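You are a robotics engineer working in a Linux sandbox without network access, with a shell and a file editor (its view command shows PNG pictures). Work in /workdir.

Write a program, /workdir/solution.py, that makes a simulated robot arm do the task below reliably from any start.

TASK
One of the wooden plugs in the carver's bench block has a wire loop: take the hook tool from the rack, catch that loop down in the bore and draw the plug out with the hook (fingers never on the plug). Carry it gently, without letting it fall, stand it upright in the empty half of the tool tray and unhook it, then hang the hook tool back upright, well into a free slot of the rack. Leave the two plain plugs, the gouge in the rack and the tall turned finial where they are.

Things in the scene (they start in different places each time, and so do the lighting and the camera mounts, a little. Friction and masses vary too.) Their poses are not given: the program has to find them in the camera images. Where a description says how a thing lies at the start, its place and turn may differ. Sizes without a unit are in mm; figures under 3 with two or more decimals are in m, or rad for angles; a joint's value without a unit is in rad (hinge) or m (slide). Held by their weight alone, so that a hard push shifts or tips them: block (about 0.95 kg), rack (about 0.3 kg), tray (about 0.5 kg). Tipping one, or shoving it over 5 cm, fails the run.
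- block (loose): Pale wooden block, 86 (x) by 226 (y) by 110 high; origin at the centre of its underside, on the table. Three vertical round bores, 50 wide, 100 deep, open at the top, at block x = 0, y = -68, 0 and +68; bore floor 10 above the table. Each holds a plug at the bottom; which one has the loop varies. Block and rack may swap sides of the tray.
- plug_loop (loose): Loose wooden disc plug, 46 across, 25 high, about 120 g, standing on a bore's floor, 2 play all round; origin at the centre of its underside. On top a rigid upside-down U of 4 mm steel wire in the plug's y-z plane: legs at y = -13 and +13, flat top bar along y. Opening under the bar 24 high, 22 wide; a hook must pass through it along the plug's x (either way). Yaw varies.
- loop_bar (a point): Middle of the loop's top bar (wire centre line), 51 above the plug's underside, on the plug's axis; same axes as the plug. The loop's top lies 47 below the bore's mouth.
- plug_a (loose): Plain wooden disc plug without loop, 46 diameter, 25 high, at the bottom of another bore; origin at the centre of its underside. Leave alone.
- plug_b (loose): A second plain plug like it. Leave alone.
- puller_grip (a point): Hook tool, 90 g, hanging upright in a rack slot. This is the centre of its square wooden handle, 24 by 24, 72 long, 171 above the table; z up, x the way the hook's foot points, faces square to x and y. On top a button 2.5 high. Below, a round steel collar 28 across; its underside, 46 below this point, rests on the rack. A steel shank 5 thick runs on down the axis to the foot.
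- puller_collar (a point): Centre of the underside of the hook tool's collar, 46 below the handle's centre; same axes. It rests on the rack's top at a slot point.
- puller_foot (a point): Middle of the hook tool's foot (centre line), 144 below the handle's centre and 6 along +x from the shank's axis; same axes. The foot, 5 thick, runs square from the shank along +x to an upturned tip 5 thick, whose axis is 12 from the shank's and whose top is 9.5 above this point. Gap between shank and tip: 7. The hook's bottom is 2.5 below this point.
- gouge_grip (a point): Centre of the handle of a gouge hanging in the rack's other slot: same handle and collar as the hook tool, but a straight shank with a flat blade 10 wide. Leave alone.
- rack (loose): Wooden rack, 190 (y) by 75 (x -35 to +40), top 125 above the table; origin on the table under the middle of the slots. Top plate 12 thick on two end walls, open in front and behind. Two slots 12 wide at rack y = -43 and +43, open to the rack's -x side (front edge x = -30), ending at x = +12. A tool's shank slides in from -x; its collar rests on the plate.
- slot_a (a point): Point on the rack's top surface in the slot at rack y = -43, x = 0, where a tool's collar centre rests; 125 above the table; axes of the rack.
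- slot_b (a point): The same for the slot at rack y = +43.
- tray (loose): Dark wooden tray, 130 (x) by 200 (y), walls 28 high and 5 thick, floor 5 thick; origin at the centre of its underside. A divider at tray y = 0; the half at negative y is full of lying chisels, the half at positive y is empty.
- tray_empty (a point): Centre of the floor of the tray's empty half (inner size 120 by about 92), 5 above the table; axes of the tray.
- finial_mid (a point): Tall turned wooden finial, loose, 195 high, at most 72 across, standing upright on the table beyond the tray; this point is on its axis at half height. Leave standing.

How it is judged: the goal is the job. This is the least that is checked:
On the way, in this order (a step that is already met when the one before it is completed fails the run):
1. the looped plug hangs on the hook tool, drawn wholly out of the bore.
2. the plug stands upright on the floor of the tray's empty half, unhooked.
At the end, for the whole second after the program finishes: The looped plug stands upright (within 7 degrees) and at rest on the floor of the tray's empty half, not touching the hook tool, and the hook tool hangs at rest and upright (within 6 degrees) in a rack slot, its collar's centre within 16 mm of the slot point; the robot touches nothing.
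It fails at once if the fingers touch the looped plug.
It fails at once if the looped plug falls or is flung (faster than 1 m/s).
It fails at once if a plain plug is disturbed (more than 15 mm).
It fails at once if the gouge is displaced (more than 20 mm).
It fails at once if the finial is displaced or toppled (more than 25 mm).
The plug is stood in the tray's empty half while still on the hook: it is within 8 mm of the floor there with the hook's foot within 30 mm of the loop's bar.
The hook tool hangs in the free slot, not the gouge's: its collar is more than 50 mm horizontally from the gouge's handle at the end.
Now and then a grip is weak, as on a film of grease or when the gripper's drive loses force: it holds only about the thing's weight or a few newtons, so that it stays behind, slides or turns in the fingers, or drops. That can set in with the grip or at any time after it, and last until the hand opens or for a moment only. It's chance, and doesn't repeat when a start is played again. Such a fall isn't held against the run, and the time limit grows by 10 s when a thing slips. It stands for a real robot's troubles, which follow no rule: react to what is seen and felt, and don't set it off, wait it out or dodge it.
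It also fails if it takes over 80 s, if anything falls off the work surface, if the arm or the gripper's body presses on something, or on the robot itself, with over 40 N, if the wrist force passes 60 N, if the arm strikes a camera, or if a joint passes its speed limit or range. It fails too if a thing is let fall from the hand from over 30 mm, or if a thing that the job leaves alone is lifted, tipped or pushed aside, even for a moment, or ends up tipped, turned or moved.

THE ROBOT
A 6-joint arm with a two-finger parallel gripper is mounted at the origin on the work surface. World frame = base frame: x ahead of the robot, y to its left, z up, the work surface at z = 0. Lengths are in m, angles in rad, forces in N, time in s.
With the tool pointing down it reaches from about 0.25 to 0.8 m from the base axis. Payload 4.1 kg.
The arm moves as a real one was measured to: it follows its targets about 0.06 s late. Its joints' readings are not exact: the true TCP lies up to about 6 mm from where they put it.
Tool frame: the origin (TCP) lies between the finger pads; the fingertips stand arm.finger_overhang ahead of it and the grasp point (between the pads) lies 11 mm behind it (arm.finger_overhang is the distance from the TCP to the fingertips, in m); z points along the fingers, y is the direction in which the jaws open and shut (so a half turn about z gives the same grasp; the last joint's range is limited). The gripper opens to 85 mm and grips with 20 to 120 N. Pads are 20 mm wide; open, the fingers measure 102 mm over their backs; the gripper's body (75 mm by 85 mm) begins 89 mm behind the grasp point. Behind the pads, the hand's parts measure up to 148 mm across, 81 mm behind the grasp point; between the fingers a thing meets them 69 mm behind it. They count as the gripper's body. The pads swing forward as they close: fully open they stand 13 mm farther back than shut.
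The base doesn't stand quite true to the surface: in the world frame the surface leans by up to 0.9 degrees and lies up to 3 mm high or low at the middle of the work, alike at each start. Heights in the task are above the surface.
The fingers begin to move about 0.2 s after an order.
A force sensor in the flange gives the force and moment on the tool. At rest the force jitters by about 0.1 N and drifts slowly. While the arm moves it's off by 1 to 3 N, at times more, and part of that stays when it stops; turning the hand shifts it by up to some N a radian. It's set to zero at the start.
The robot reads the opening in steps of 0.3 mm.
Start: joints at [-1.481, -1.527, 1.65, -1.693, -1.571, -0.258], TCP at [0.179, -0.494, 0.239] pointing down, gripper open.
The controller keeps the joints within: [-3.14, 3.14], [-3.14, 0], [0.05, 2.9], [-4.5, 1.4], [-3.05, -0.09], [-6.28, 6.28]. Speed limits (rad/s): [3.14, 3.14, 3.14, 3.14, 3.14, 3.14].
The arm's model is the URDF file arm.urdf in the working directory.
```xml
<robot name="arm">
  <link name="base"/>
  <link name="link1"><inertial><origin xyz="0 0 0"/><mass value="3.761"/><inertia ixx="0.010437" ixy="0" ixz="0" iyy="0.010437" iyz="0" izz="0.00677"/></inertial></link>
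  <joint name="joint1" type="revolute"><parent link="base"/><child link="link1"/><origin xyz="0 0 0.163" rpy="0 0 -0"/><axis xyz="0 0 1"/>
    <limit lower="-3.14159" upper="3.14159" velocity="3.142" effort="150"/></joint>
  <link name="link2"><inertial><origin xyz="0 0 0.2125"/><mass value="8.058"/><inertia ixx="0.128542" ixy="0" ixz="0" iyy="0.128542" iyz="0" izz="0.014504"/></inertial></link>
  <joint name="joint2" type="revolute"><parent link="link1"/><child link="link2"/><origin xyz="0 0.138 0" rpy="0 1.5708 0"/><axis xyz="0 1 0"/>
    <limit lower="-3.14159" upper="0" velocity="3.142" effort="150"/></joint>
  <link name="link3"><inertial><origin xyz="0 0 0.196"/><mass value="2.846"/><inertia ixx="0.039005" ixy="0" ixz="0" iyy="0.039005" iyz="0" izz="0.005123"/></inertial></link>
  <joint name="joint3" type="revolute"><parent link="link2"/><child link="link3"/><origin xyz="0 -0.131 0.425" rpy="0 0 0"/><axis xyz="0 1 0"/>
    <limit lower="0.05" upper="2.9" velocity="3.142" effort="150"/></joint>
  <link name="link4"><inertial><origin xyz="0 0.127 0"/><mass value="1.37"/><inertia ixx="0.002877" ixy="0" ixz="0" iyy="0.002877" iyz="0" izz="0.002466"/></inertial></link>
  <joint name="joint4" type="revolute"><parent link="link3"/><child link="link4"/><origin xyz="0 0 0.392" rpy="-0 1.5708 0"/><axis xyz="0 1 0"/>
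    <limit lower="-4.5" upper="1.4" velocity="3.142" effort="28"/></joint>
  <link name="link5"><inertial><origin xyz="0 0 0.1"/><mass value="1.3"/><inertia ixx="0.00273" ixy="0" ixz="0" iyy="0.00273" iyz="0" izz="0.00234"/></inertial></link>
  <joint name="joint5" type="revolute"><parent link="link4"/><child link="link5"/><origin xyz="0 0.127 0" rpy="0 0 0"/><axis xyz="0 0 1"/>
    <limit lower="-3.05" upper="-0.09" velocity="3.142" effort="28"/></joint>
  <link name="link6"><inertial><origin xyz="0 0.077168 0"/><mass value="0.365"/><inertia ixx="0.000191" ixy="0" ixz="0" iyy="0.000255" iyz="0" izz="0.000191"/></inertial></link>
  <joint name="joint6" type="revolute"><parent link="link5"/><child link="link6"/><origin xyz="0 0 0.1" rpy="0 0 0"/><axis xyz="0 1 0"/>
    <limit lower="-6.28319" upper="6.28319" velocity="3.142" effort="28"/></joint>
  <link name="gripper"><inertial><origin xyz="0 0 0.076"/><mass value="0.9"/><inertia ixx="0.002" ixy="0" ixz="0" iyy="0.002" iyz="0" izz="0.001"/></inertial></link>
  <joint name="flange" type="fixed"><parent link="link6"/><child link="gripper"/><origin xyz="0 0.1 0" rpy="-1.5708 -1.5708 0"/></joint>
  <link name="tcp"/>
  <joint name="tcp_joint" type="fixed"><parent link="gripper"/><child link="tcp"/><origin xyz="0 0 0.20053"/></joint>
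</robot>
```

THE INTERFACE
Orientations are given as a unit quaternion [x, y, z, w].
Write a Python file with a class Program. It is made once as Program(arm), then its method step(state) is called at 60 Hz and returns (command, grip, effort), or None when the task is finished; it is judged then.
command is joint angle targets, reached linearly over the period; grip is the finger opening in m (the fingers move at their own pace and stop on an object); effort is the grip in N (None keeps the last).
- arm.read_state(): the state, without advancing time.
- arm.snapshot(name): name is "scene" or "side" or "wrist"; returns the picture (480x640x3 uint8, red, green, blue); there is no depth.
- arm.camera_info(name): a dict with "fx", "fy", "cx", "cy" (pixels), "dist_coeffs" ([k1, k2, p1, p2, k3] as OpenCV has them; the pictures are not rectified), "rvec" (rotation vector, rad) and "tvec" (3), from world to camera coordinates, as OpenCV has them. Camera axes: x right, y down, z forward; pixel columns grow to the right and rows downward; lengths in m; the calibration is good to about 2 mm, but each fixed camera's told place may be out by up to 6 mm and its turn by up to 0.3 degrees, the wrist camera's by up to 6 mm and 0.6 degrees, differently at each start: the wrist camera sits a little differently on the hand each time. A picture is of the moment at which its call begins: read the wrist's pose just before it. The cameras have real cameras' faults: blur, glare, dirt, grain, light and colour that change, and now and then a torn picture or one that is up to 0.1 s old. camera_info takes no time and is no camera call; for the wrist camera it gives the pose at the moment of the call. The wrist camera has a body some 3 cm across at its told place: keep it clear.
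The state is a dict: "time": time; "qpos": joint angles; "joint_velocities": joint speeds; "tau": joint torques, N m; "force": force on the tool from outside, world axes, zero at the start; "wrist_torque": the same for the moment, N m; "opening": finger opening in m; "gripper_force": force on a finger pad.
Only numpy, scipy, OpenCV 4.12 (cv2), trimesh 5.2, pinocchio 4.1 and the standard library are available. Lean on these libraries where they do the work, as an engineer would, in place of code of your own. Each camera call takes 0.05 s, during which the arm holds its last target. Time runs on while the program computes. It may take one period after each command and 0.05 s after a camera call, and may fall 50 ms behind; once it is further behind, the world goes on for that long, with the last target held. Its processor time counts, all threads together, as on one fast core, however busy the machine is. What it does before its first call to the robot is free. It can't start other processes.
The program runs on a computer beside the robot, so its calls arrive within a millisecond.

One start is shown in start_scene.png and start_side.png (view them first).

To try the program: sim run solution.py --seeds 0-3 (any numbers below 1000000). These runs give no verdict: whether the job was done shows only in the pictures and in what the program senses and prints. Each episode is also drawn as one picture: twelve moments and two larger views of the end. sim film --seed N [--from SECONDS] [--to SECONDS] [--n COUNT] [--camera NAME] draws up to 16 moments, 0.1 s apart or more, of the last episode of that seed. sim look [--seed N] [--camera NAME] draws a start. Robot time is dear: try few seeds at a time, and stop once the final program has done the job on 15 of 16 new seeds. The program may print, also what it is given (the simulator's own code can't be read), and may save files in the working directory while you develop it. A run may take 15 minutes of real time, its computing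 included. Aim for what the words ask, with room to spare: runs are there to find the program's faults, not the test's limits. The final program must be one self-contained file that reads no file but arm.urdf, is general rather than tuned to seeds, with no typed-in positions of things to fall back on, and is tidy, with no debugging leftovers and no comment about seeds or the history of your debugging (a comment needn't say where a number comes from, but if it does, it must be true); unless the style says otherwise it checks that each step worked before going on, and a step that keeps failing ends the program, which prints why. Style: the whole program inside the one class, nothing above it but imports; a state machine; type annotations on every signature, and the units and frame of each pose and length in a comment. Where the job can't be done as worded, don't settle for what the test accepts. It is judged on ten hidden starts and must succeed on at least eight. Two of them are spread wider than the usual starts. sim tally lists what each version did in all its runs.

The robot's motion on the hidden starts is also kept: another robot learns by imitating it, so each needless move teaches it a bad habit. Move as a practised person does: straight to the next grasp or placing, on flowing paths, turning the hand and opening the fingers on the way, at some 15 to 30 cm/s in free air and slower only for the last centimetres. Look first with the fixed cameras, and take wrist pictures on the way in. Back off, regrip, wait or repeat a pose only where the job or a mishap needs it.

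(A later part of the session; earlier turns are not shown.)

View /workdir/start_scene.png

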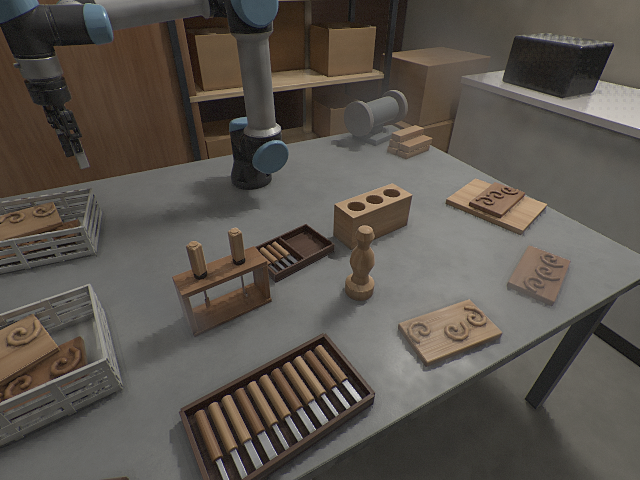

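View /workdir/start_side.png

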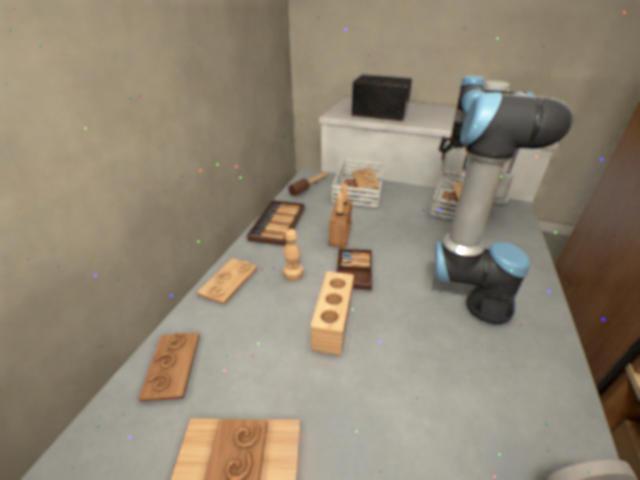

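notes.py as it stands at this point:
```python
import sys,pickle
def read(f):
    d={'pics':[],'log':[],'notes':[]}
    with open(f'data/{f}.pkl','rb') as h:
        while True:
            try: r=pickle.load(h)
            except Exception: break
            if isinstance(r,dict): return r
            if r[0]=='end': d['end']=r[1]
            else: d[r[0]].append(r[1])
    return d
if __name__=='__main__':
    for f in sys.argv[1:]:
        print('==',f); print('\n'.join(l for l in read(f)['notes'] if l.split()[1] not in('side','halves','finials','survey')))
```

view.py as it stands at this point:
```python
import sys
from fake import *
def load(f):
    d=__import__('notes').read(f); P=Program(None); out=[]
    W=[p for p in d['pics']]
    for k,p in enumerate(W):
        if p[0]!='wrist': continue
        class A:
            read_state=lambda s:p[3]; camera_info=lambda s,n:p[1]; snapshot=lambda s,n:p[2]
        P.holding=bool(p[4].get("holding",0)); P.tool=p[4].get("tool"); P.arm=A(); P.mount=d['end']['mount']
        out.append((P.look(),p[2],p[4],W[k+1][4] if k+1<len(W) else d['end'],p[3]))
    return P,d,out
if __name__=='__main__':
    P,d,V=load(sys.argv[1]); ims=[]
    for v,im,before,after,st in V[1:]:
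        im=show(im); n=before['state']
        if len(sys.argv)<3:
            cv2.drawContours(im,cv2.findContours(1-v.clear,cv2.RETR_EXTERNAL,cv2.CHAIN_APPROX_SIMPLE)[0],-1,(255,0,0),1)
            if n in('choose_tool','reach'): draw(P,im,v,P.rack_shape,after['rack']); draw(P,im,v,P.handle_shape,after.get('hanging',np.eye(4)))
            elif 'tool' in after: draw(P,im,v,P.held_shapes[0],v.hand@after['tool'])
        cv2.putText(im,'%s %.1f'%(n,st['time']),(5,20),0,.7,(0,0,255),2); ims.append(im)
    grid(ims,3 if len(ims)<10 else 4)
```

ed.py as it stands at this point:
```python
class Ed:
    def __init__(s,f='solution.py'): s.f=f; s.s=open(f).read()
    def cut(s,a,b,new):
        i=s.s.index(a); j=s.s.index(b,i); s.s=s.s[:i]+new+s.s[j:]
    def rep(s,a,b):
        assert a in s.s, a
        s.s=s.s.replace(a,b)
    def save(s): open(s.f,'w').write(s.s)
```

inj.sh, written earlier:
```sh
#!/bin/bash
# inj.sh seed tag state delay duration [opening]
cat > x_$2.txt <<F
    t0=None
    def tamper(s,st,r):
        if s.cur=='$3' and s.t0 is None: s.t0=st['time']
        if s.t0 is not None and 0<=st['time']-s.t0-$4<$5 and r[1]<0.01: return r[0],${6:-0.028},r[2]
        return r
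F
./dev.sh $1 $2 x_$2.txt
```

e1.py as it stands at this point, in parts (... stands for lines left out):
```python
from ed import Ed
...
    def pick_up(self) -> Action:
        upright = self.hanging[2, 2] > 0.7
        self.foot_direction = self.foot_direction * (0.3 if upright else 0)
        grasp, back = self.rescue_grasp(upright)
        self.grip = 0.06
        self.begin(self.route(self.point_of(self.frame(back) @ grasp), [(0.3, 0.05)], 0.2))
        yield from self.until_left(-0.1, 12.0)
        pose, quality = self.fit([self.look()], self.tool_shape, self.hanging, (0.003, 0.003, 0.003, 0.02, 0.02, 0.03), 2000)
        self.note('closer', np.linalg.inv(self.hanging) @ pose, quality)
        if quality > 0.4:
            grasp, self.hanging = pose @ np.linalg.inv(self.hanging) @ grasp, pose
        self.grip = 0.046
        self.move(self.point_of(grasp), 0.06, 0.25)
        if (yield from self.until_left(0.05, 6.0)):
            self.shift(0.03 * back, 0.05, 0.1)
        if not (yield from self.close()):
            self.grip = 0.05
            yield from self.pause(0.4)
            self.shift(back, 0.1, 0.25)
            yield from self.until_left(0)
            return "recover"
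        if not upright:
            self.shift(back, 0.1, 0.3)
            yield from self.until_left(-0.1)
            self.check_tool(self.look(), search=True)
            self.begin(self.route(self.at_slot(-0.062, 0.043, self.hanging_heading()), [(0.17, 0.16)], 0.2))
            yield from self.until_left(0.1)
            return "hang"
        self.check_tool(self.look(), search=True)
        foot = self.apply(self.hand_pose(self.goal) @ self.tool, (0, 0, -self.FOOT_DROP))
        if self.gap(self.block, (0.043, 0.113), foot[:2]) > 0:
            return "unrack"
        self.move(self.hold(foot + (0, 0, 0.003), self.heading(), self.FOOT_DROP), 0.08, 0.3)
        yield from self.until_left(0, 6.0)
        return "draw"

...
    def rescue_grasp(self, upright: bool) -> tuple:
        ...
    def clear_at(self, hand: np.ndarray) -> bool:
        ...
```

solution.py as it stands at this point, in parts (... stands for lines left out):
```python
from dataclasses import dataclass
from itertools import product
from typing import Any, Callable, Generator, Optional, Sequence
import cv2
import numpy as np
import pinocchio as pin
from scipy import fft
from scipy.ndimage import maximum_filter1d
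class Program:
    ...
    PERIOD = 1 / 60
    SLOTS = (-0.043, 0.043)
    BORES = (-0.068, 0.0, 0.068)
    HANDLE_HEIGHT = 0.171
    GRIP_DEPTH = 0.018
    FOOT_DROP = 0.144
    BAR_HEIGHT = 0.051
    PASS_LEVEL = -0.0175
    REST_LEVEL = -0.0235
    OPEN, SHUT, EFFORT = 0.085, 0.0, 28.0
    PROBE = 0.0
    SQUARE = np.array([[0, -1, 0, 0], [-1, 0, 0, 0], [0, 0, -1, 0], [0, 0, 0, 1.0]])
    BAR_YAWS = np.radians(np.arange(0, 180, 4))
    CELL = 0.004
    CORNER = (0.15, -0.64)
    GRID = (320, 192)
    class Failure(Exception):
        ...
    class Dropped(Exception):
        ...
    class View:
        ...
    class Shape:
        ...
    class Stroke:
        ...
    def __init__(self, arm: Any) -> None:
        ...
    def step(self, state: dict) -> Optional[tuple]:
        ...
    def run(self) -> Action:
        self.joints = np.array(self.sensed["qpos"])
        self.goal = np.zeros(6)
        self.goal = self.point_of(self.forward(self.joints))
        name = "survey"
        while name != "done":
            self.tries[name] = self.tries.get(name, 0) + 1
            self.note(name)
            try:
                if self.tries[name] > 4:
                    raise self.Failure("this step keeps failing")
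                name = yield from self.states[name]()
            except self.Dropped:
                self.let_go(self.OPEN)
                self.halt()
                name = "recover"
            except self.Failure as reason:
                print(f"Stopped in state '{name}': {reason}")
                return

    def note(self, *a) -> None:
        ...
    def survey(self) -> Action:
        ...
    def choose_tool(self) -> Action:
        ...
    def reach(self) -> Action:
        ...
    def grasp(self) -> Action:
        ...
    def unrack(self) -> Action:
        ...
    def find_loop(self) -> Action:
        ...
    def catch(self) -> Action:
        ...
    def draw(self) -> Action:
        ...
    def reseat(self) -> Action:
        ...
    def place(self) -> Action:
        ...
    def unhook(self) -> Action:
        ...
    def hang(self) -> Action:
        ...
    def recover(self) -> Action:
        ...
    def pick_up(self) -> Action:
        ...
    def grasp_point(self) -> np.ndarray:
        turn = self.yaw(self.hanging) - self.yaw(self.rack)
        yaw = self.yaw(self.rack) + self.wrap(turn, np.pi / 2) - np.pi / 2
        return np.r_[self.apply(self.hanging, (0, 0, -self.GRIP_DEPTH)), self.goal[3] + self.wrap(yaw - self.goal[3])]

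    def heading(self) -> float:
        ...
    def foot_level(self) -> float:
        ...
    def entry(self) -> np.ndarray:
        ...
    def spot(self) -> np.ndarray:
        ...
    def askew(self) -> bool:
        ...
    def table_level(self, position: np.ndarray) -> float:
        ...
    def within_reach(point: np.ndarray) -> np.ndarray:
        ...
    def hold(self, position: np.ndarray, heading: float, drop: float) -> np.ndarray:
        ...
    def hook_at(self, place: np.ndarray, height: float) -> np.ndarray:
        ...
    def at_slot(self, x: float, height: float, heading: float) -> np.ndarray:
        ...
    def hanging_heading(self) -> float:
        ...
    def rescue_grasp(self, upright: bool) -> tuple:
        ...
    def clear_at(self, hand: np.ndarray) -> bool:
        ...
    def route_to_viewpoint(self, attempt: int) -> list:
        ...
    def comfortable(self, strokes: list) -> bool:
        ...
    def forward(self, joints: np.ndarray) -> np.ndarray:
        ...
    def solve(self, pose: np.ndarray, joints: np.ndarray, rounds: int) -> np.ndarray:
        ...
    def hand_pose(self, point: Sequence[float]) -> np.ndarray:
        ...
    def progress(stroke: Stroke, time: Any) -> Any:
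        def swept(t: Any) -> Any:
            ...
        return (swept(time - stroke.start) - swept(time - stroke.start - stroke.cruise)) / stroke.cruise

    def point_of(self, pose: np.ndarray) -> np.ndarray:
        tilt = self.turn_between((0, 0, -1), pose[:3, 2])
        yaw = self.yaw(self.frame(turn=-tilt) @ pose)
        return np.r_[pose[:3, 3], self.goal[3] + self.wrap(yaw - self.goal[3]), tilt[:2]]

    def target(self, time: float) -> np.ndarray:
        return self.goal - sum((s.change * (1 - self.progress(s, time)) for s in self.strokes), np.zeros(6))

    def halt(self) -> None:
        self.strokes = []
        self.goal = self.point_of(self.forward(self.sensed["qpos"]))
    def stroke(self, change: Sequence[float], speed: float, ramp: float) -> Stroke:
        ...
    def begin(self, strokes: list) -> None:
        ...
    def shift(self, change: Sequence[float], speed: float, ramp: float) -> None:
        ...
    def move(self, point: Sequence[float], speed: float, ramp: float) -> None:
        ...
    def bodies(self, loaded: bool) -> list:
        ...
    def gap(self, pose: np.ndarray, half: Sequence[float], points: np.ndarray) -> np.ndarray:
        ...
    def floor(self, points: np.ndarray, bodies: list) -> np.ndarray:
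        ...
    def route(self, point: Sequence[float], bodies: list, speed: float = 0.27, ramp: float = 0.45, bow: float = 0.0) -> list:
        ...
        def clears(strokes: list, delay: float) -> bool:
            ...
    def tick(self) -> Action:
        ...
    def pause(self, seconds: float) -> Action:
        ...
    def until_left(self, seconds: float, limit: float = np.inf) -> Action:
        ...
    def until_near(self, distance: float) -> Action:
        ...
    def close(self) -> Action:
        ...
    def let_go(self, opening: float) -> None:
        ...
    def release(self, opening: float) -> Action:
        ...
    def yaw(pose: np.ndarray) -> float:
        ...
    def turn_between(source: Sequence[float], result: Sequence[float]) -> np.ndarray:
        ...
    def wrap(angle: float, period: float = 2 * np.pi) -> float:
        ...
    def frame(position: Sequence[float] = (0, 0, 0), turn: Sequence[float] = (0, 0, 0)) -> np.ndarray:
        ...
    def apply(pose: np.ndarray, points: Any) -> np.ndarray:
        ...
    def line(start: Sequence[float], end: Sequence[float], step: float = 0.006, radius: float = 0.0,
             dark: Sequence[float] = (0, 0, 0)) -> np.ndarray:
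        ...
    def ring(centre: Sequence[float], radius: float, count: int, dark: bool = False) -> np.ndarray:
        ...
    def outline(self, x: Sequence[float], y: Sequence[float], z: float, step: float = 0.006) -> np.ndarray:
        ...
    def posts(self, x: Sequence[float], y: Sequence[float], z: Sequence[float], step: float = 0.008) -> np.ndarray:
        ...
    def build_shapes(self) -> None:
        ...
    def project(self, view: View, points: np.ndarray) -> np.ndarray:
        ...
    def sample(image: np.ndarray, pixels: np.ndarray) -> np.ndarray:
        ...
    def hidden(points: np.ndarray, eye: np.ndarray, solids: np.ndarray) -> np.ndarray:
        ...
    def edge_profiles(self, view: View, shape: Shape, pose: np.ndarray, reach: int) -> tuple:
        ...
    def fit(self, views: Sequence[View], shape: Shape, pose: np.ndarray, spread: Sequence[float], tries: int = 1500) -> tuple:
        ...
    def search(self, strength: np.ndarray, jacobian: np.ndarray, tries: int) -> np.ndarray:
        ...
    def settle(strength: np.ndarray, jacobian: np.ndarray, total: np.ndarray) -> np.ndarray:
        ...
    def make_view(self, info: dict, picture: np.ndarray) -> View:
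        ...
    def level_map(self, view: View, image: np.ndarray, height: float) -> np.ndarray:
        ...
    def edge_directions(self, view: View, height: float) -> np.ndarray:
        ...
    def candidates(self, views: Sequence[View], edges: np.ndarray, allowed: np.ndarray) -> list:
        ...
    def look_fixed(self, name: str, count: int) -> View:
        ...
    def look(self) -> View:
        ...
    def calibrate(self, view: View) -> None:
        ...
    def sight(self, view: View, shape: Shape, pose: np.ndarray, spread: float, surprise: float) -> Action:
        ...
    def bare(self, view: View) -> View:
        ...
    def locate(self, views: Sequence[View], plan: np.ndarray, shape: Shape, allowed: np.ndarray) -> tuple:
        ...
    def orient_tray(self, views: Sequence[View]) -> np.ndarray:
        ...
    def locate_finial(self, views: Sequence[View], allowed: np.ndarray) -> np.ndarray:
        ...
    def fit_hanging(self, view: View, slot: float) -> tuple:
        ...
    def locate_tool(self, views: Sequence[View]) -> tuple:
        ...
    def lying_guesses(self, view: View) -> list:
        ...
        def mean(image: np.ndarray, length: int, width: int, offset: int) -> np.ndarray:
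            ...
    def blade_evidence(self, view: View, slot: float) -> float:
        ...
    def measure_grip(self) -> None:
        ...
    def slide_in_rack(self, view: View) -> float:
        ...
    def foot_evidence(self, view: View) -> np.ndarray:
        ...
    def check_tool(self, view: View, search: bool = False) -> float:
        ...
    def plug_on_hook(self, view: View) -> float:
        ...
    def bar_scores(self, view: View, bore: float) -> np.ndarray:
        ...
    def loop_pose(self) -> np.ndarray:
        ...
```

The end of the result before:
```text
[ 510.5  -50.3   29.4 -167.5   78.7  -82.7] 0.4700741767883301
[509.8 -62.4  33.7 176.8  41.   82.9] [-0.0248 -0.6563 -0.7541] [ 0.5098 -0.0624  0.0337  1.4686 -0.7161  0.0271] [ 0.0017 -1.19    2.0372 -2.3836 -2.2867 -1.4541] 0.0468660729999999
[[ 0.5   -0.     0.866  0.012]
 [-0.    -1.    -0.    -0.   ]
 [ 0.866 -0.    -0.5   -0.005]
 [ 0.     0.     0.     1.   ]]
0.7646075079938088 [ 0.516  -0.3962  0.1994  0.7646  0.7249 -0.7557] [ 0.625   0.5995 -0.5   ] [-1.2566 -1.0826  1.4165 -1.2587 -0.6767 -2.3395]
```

```bash
cd /workdir && ./inj.sh 5 da find_loop 0.9 0.3; python3 notes.py da_5 | cut -c1-200 | tail -n +14; python3 view.py da_5
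```

```text
seed 5: ran (34.23 s, 1.24 s of it while the program computed)
  peaks (forces smoothed over 0.04 s; joint_speed as a share of its limit): {'wrist_N': 9.01, 'joint_speed': 0.58}
  printed:
    Stopped in state 'reach': this step keeps failing
seed 5 drawn, picture: /workdir/pics/film_34_5.png
1 run
4.42 unrack
4.42 grip [0.5, -0.0, -18.0, -180.0, 0.0, -90.0] 0.53
4.88 slide -0.12 (0.66 0.66 0.60)
5.42 find_loop
6.92 recover
9.26 peaks 12.15
9.26 peaks 43.36
9.26 guesses (0.40 0.45 0.32 0.41 0.38 0.37 0.36 0.35 0.35 0.47 0.45 0.40 0.40 0.37 0.45 0.35 0.33 0.29)
9.26 found [399.6, -53.4, 9.7, -170.4, 84.8, -60.8] [-0.33, 0.94, -0.09] 0.49
9.26 pick_up
14.22 closer [3.5, 3.5, 3.6, 0.1, -1.6, 1.1] 0.63
16.18 grip 22.33 30.27
17.28 wide [8.6, -0.0, -5.3, -137.9, -0.0, -90.0] 0.52
17.28 tool [8.6, -0.0, -5.3, -137.9, -0.0, -90.0] [-87.9, 0.12, 101.66] 0.52
22.79 hang
22.79 wide [12.9, -0.0, -5.5, -140.1, -0.2, -90.1] 0.54
22.79 tool [12.9, -0.0, -5.5, -140.1, -0.2, -90.1] [-79.46, 0.57, 105.0] 0.54
22.79 rack [0.3, 0.1, -0.9, 0.0, 0.0, 0.1] 0.68
24.82 reach
26.57 sight [569.3, -336.8, -2.4, 0.1, -0.7, 13.7] 0.74
26.57 yaw -0.19 0.00 2.50
26.57 hanging [-0.7, -43.0, 171.0, 0.0, 0.0, -0.2] 0.59
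26.57 grasp
27.66 grip 31.74 27.77
28.69 reach
28.69 sight [569.3, -336.9, -1.0, 0.1, -0.8, 14.1] 0.75
28.69 yaw -15.98 -3.00 2.51
28.69 hanging [0.0, -43.0, 171.0, -0.0, 0.0, -15.4] 0.34
28.69 grasp
29.77 grip 31.74 27.77
30.81 reach
30.81 sight [569.4, -336.8, -1.6, 0.1, -0.7, 13.8] 0.74
30.81 yaw -5.69 0.00 2.45
30.81 hanging [0.1, -42.9, 171.0, 0.0, 0.0, -5.0] 0.55
30.81 grasp
31.89 grip 31.74 27.78
32.92 reach
32.92 END
```

View /workdir/pics/z.png

View /workdir/pics/film_34_5.png

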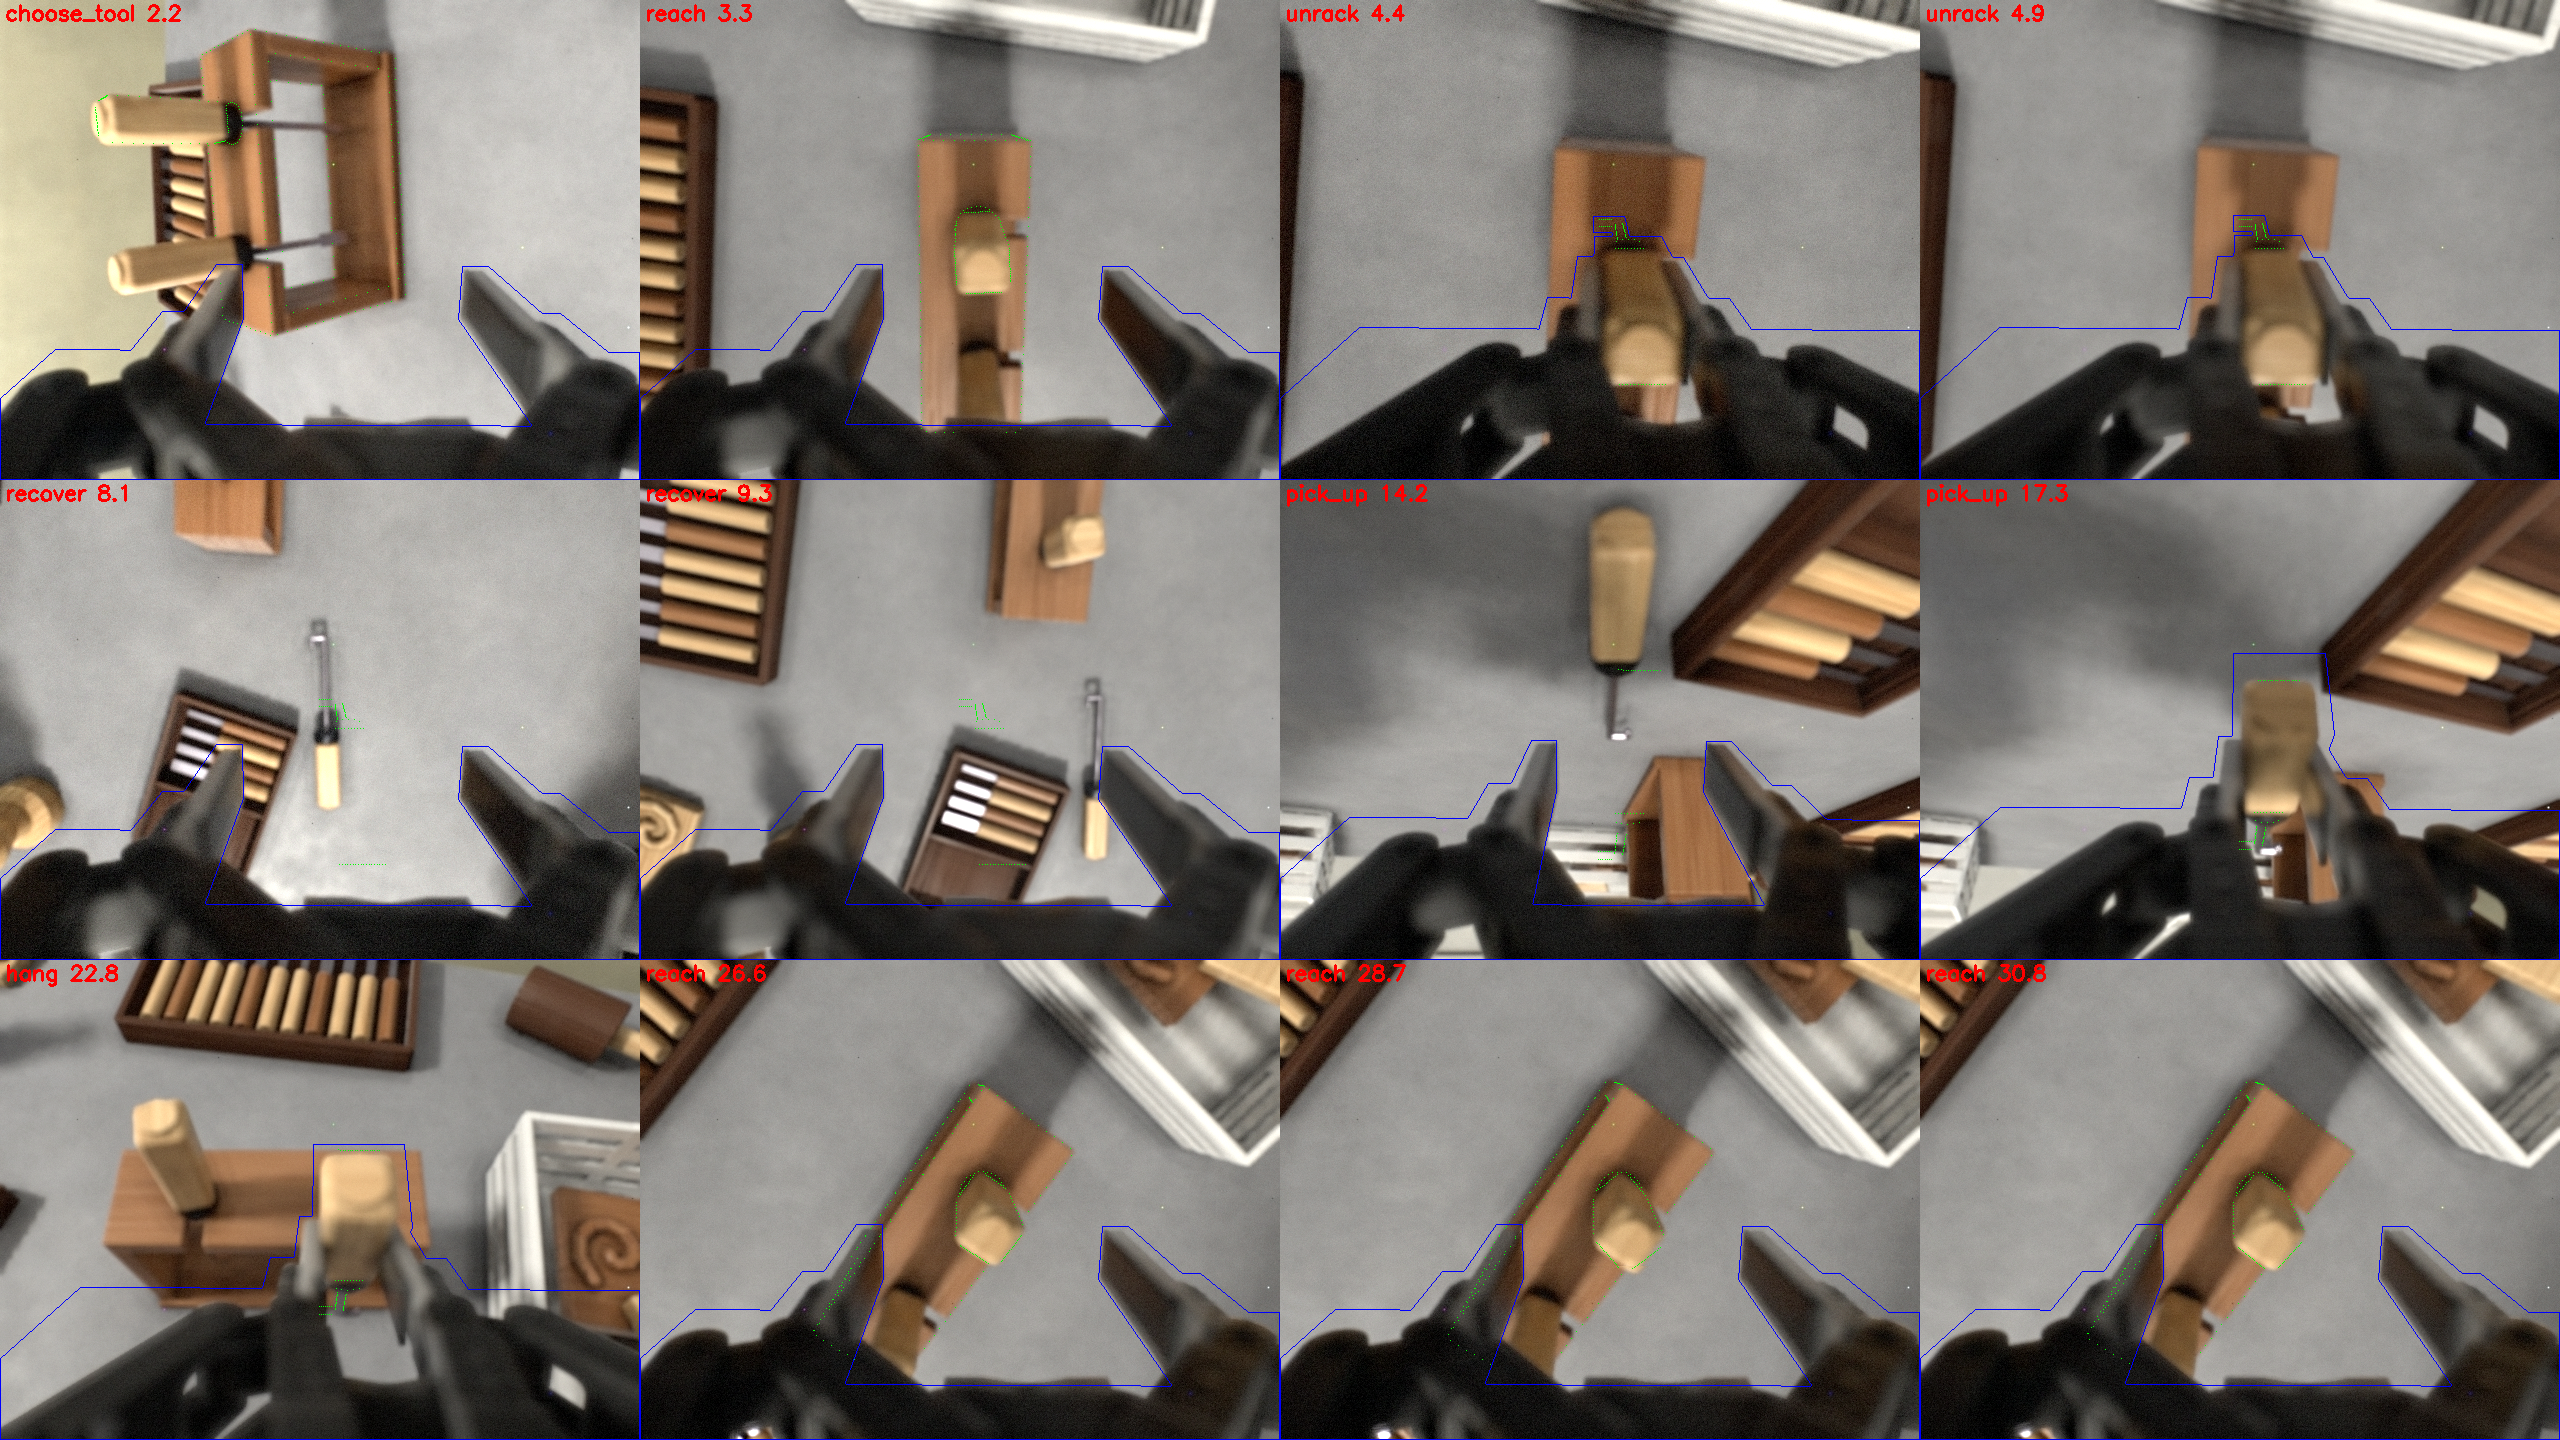

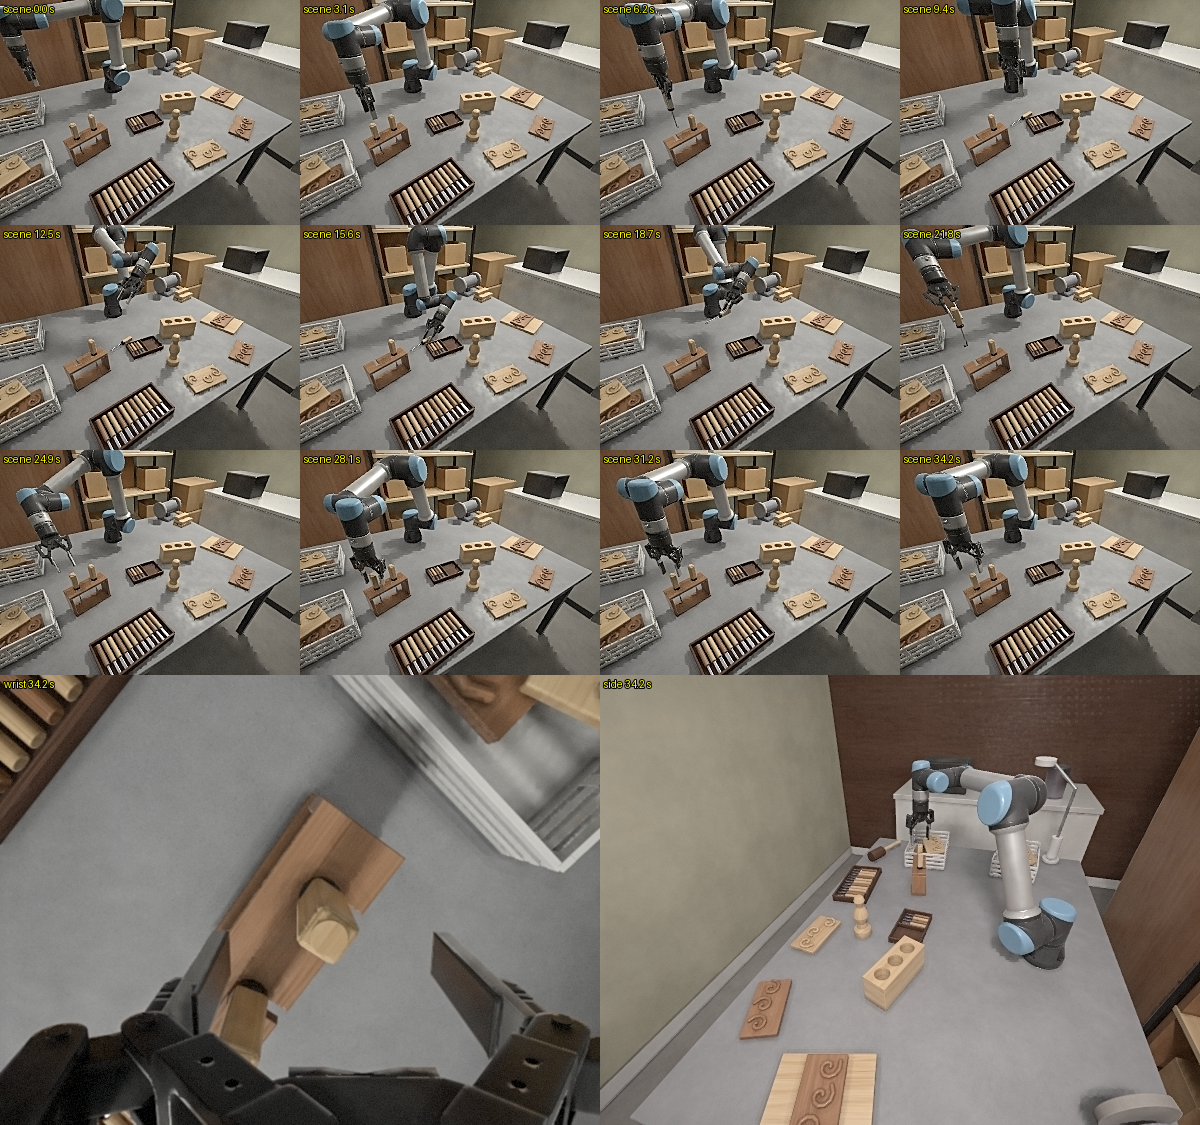

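```bash
cd /workdir && cat > e1.py <<'E'
from ed import Ed
e=Ed()
e.rep('''        self.goal = self.point_of(self.forward(self.joints))
        name = "survey"''','''        self.goal = self.point_of(self.forward(self.joints))
        self.first_yaw = self.goal[3]
        name = "survey"''')
e.rep("self.goal[3] + self.wrap(yaw - self.goal[3])]\n\n    def heading","self.first_yaw + self.wrap(yaw - self.first_yaw)]\n\n    def heading")
e.rep("self.route(self.point_of(self.frame(back) @ grasp), [(0.3","self.route(self.unwound(self.point_of(self.frame(back) @ grasp)), [(0.3")
e.rep("self.route(self.at_slot(-0.062, 0.043, self.hanging_heading()), [(0.17","self.route(self.unwound(self.at_slot(-0.062, 0.043, self.hanging_heading())), [(0.17")
e.rep("    def target(self, time","""    def unwound(self, point: np.ndarray) -> np.ndarray:
        return np.r_[point[:3], self.first_yaw + self.wrap(point[3] - self.first_yaw), point[4:]]

    def target(self, time""")
e.save()
E
python3 e1.py; python3 -c "
from notes import read
import numpy as np
for f in ('da_5','r_0','r_1','r_2','r_3','r_7'):
    q=np.array([l[1] for l in read(f)['log']]); print(f,q.min(0).round(2),q.max(0).round(2))"
./inj.sh 1 db find_loop 1.7 0.3; python3 notes.py db_1 | cut -c1-200 | tail -n +14; python3 view.py db_1
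```

```text
da_5 [-1.49 -1.95  1.17 -3.24 -2.39 -0.26] [ 0.05 -1.09  2.56 -1.45 -0.68  6.22]
r_0 [-1.48 -1.98  0.93 -2.61 -2.41 -0.26] [ 0.72 -1.08  2.01 -1.36 -1.57  4.07]
r_1 [-1.82 -2.    1.13 -1.92 -1.57 -0.86] [ 0.34 -1.2   2.29 -1.38 -0.87  1.04]
r_2 [-1.48 -2.23  1.07 -2.97 -2.29 -0.26] [ 0.98 -1.16  2.28 -1.46 -1.57  2.89]
r_3 [-1.48 -1.86  0.96 -2.65 -1.57 -0.26] [ 0.5  -1.05  2.5  -1.43 -0.73  3.7 ]
r_7 [-1.91 -2.12  0.78 -1.93 -1.57 -0.66] [ 0.38 -0.93  2.44 -1.38 -0.83  2.59]
seed 1: ran (49.43 s, 2.0 s of it while the program computed)
  peaks (forces smoothed over 0.04 s; joint_speed as a share of its limit): {'wrist_N': 8.93, 'joint_speed': 0.63}
  printed:
seed 1 drawn, picture: /workdir/pics/film_35_1.png
1 run
4.39 unrack
4.39 grip [0.3, 0.0, -18.0, 179.6, 0.0, -90.0] 0.51
4.84 slide 0.14 (0.46 0.46 0.17)
5.39 find_loop
7.69 recover
10.03 peaks 66.57
10.03 peaks 8.44
10.03 guesses (0.31 0.30 0.31 0.34 0.32 0.32 0.29 0.34 0.39 0.35 0.38 0.35 0.32 0.33 0.30 0.37 0.37 0.29)
10.03 found [583.3, 381.2, 67.3, -2.2, 75.7, -84.8] [0.13, -0.96, 0.25] 0.37
13.06 peaks 3.48
13.06 peaks 72.00
13.06 guesses (0.32 0.42 0.34 0.36 0.36 0.30 0.36 0.39 0.29)
13.06 found [237.8, 375.0, 5.7, 132.4, 84.8, -125.9] [-0.2, 0.98, -0.06] 0.42
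13.06 pick_up
16.89 closer [2.3, 1.0, 0.1, 0.2, 0.3, -3.1] 0.53
18.82 grip 22.33 30.62
19.94 wide [-3.4, 0.0, 13.1, -155.0, 0.0, -90.0] 0.56
19.94 tool [-3.4, 0.0, 13.1, -155.0, 0.0, -90.0] [-64.34, -0.09, 143.59] 0.56
24.90 hang
24.90 wide [-20.7, -0.0, 48.2, -154.8, 0.0, -90.0] 0.57
24.90 tool [-20.7, -0.0, 48.2, -154.8, 0.0, -90.0] [-82.06, -0.12, 178.5] 0.57
24.90 rack [0.4, 1.2, -1.1, 0.0, 0.0, 0.0] 0.60
27.37 reach
28.87 sight [425.8, -227.0, -2.6, -0.1, -0.9, 29.4] 0.62
28.87 yaw 4.26 6.00 2.62
28.87 hanging [-12.0, 48.7, 171.0, -0.0, 0.0, 4.0] 0.34
28.87 grasp
30.00 grip 23.40 29.36
30.00 unrack
30.00 grip [6.4, -0.0, -18.0, 179.8, 0.0, -90.0] 0.49
30.45 slide 0.12 (0.45 0.45 0.45)
31.00 find_loop
33.77 sight [544.9, 277.5, -5.9, -0.0, 0.0, -3.2] 0.75
33.77 tool [6.4, -0.0, -18.0, -179.9, 0.1, -90.0] [6.1, -0.33, 125.97] 0.58
33.77 bars [0.07, 0.04, 0.32]
33.77 catch
34.48 sight [543.8, 277.2, -6.4, -0.0, 0.5, -3.3] 0.76
34.48 tool [6.4, 0.0, -18.8, -179.1, 0.0, -90.0] [4.11, -0.02, 125.22] 0.66
34.48 feet [1.01, 1.35, 1.6, -0.44]
34.48 catch
36.10 sight [543.3, 277.3, -5.8, -0.3, 0.7, -3.6] 0.72
36.10 tool [6.3, 0.0, -18.2, -179.6, -0.0, -90.0] [5.38, 0.09, 125.78] 0.49
36.10 feet [1.08, 1.35, 3.29, -0.36]
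36.10 loop [0.2, 67.5, 61.0, 0.0, 0.0, -61.8] 0.72
37.87 draw
38.67 tool [6.3, 0.0, -18.5, -179.3, -0.3, -90.0] [4.57, 0.67, 125.51] 0.63
39.73 tool [6.4, 0.0, -18.6, -179.1, -0.1, -90.0] [4.1, 0.32, 125.34] 0.60
39.73 left -0.03 0.72
39.73 place
41.80 sight [466.9, 14.1, -4.7, -0.1, -0.0, -5.6] 0.72
41.80 level -4.10
41.80 tool [6.3, 0.0, -18.3, -179.0, -0.1, -90.0] [3.81, 0.29, 125.69] 0.68
43.05 unhook
43.97 tool [6.3, 0.0, -17.7, -179.6, 0.2, -90.0] [5.31, -0.47, 126.28] 0.63
43.97 plug [-1.6, 1.0, 0.0, 0.0, 0.0, -0.0] 0.79
43.97 hooked [-2.2, 2.1, 0.0, 0.0, 0.0, 0.0] 0.43
43.97 hang
45.97 tool [6.3, 0.0, -18.5, -179.4, 0.4, -90.0] [4.89, -1.11, 125.46] 0.54
45.97 rack [0.5, 1.1, -0.0, -0.0, 0.0, -0.2] 0.62
48.08 yaw 20.45 21.00 5.97
48.08 hanging [0.7, 42.4, 170.9, 0.0, 0.0, 20.4] 0.57
48.08 END
```

View /workdir/pics/z.png

View /workdir/pics/film_35_1.png

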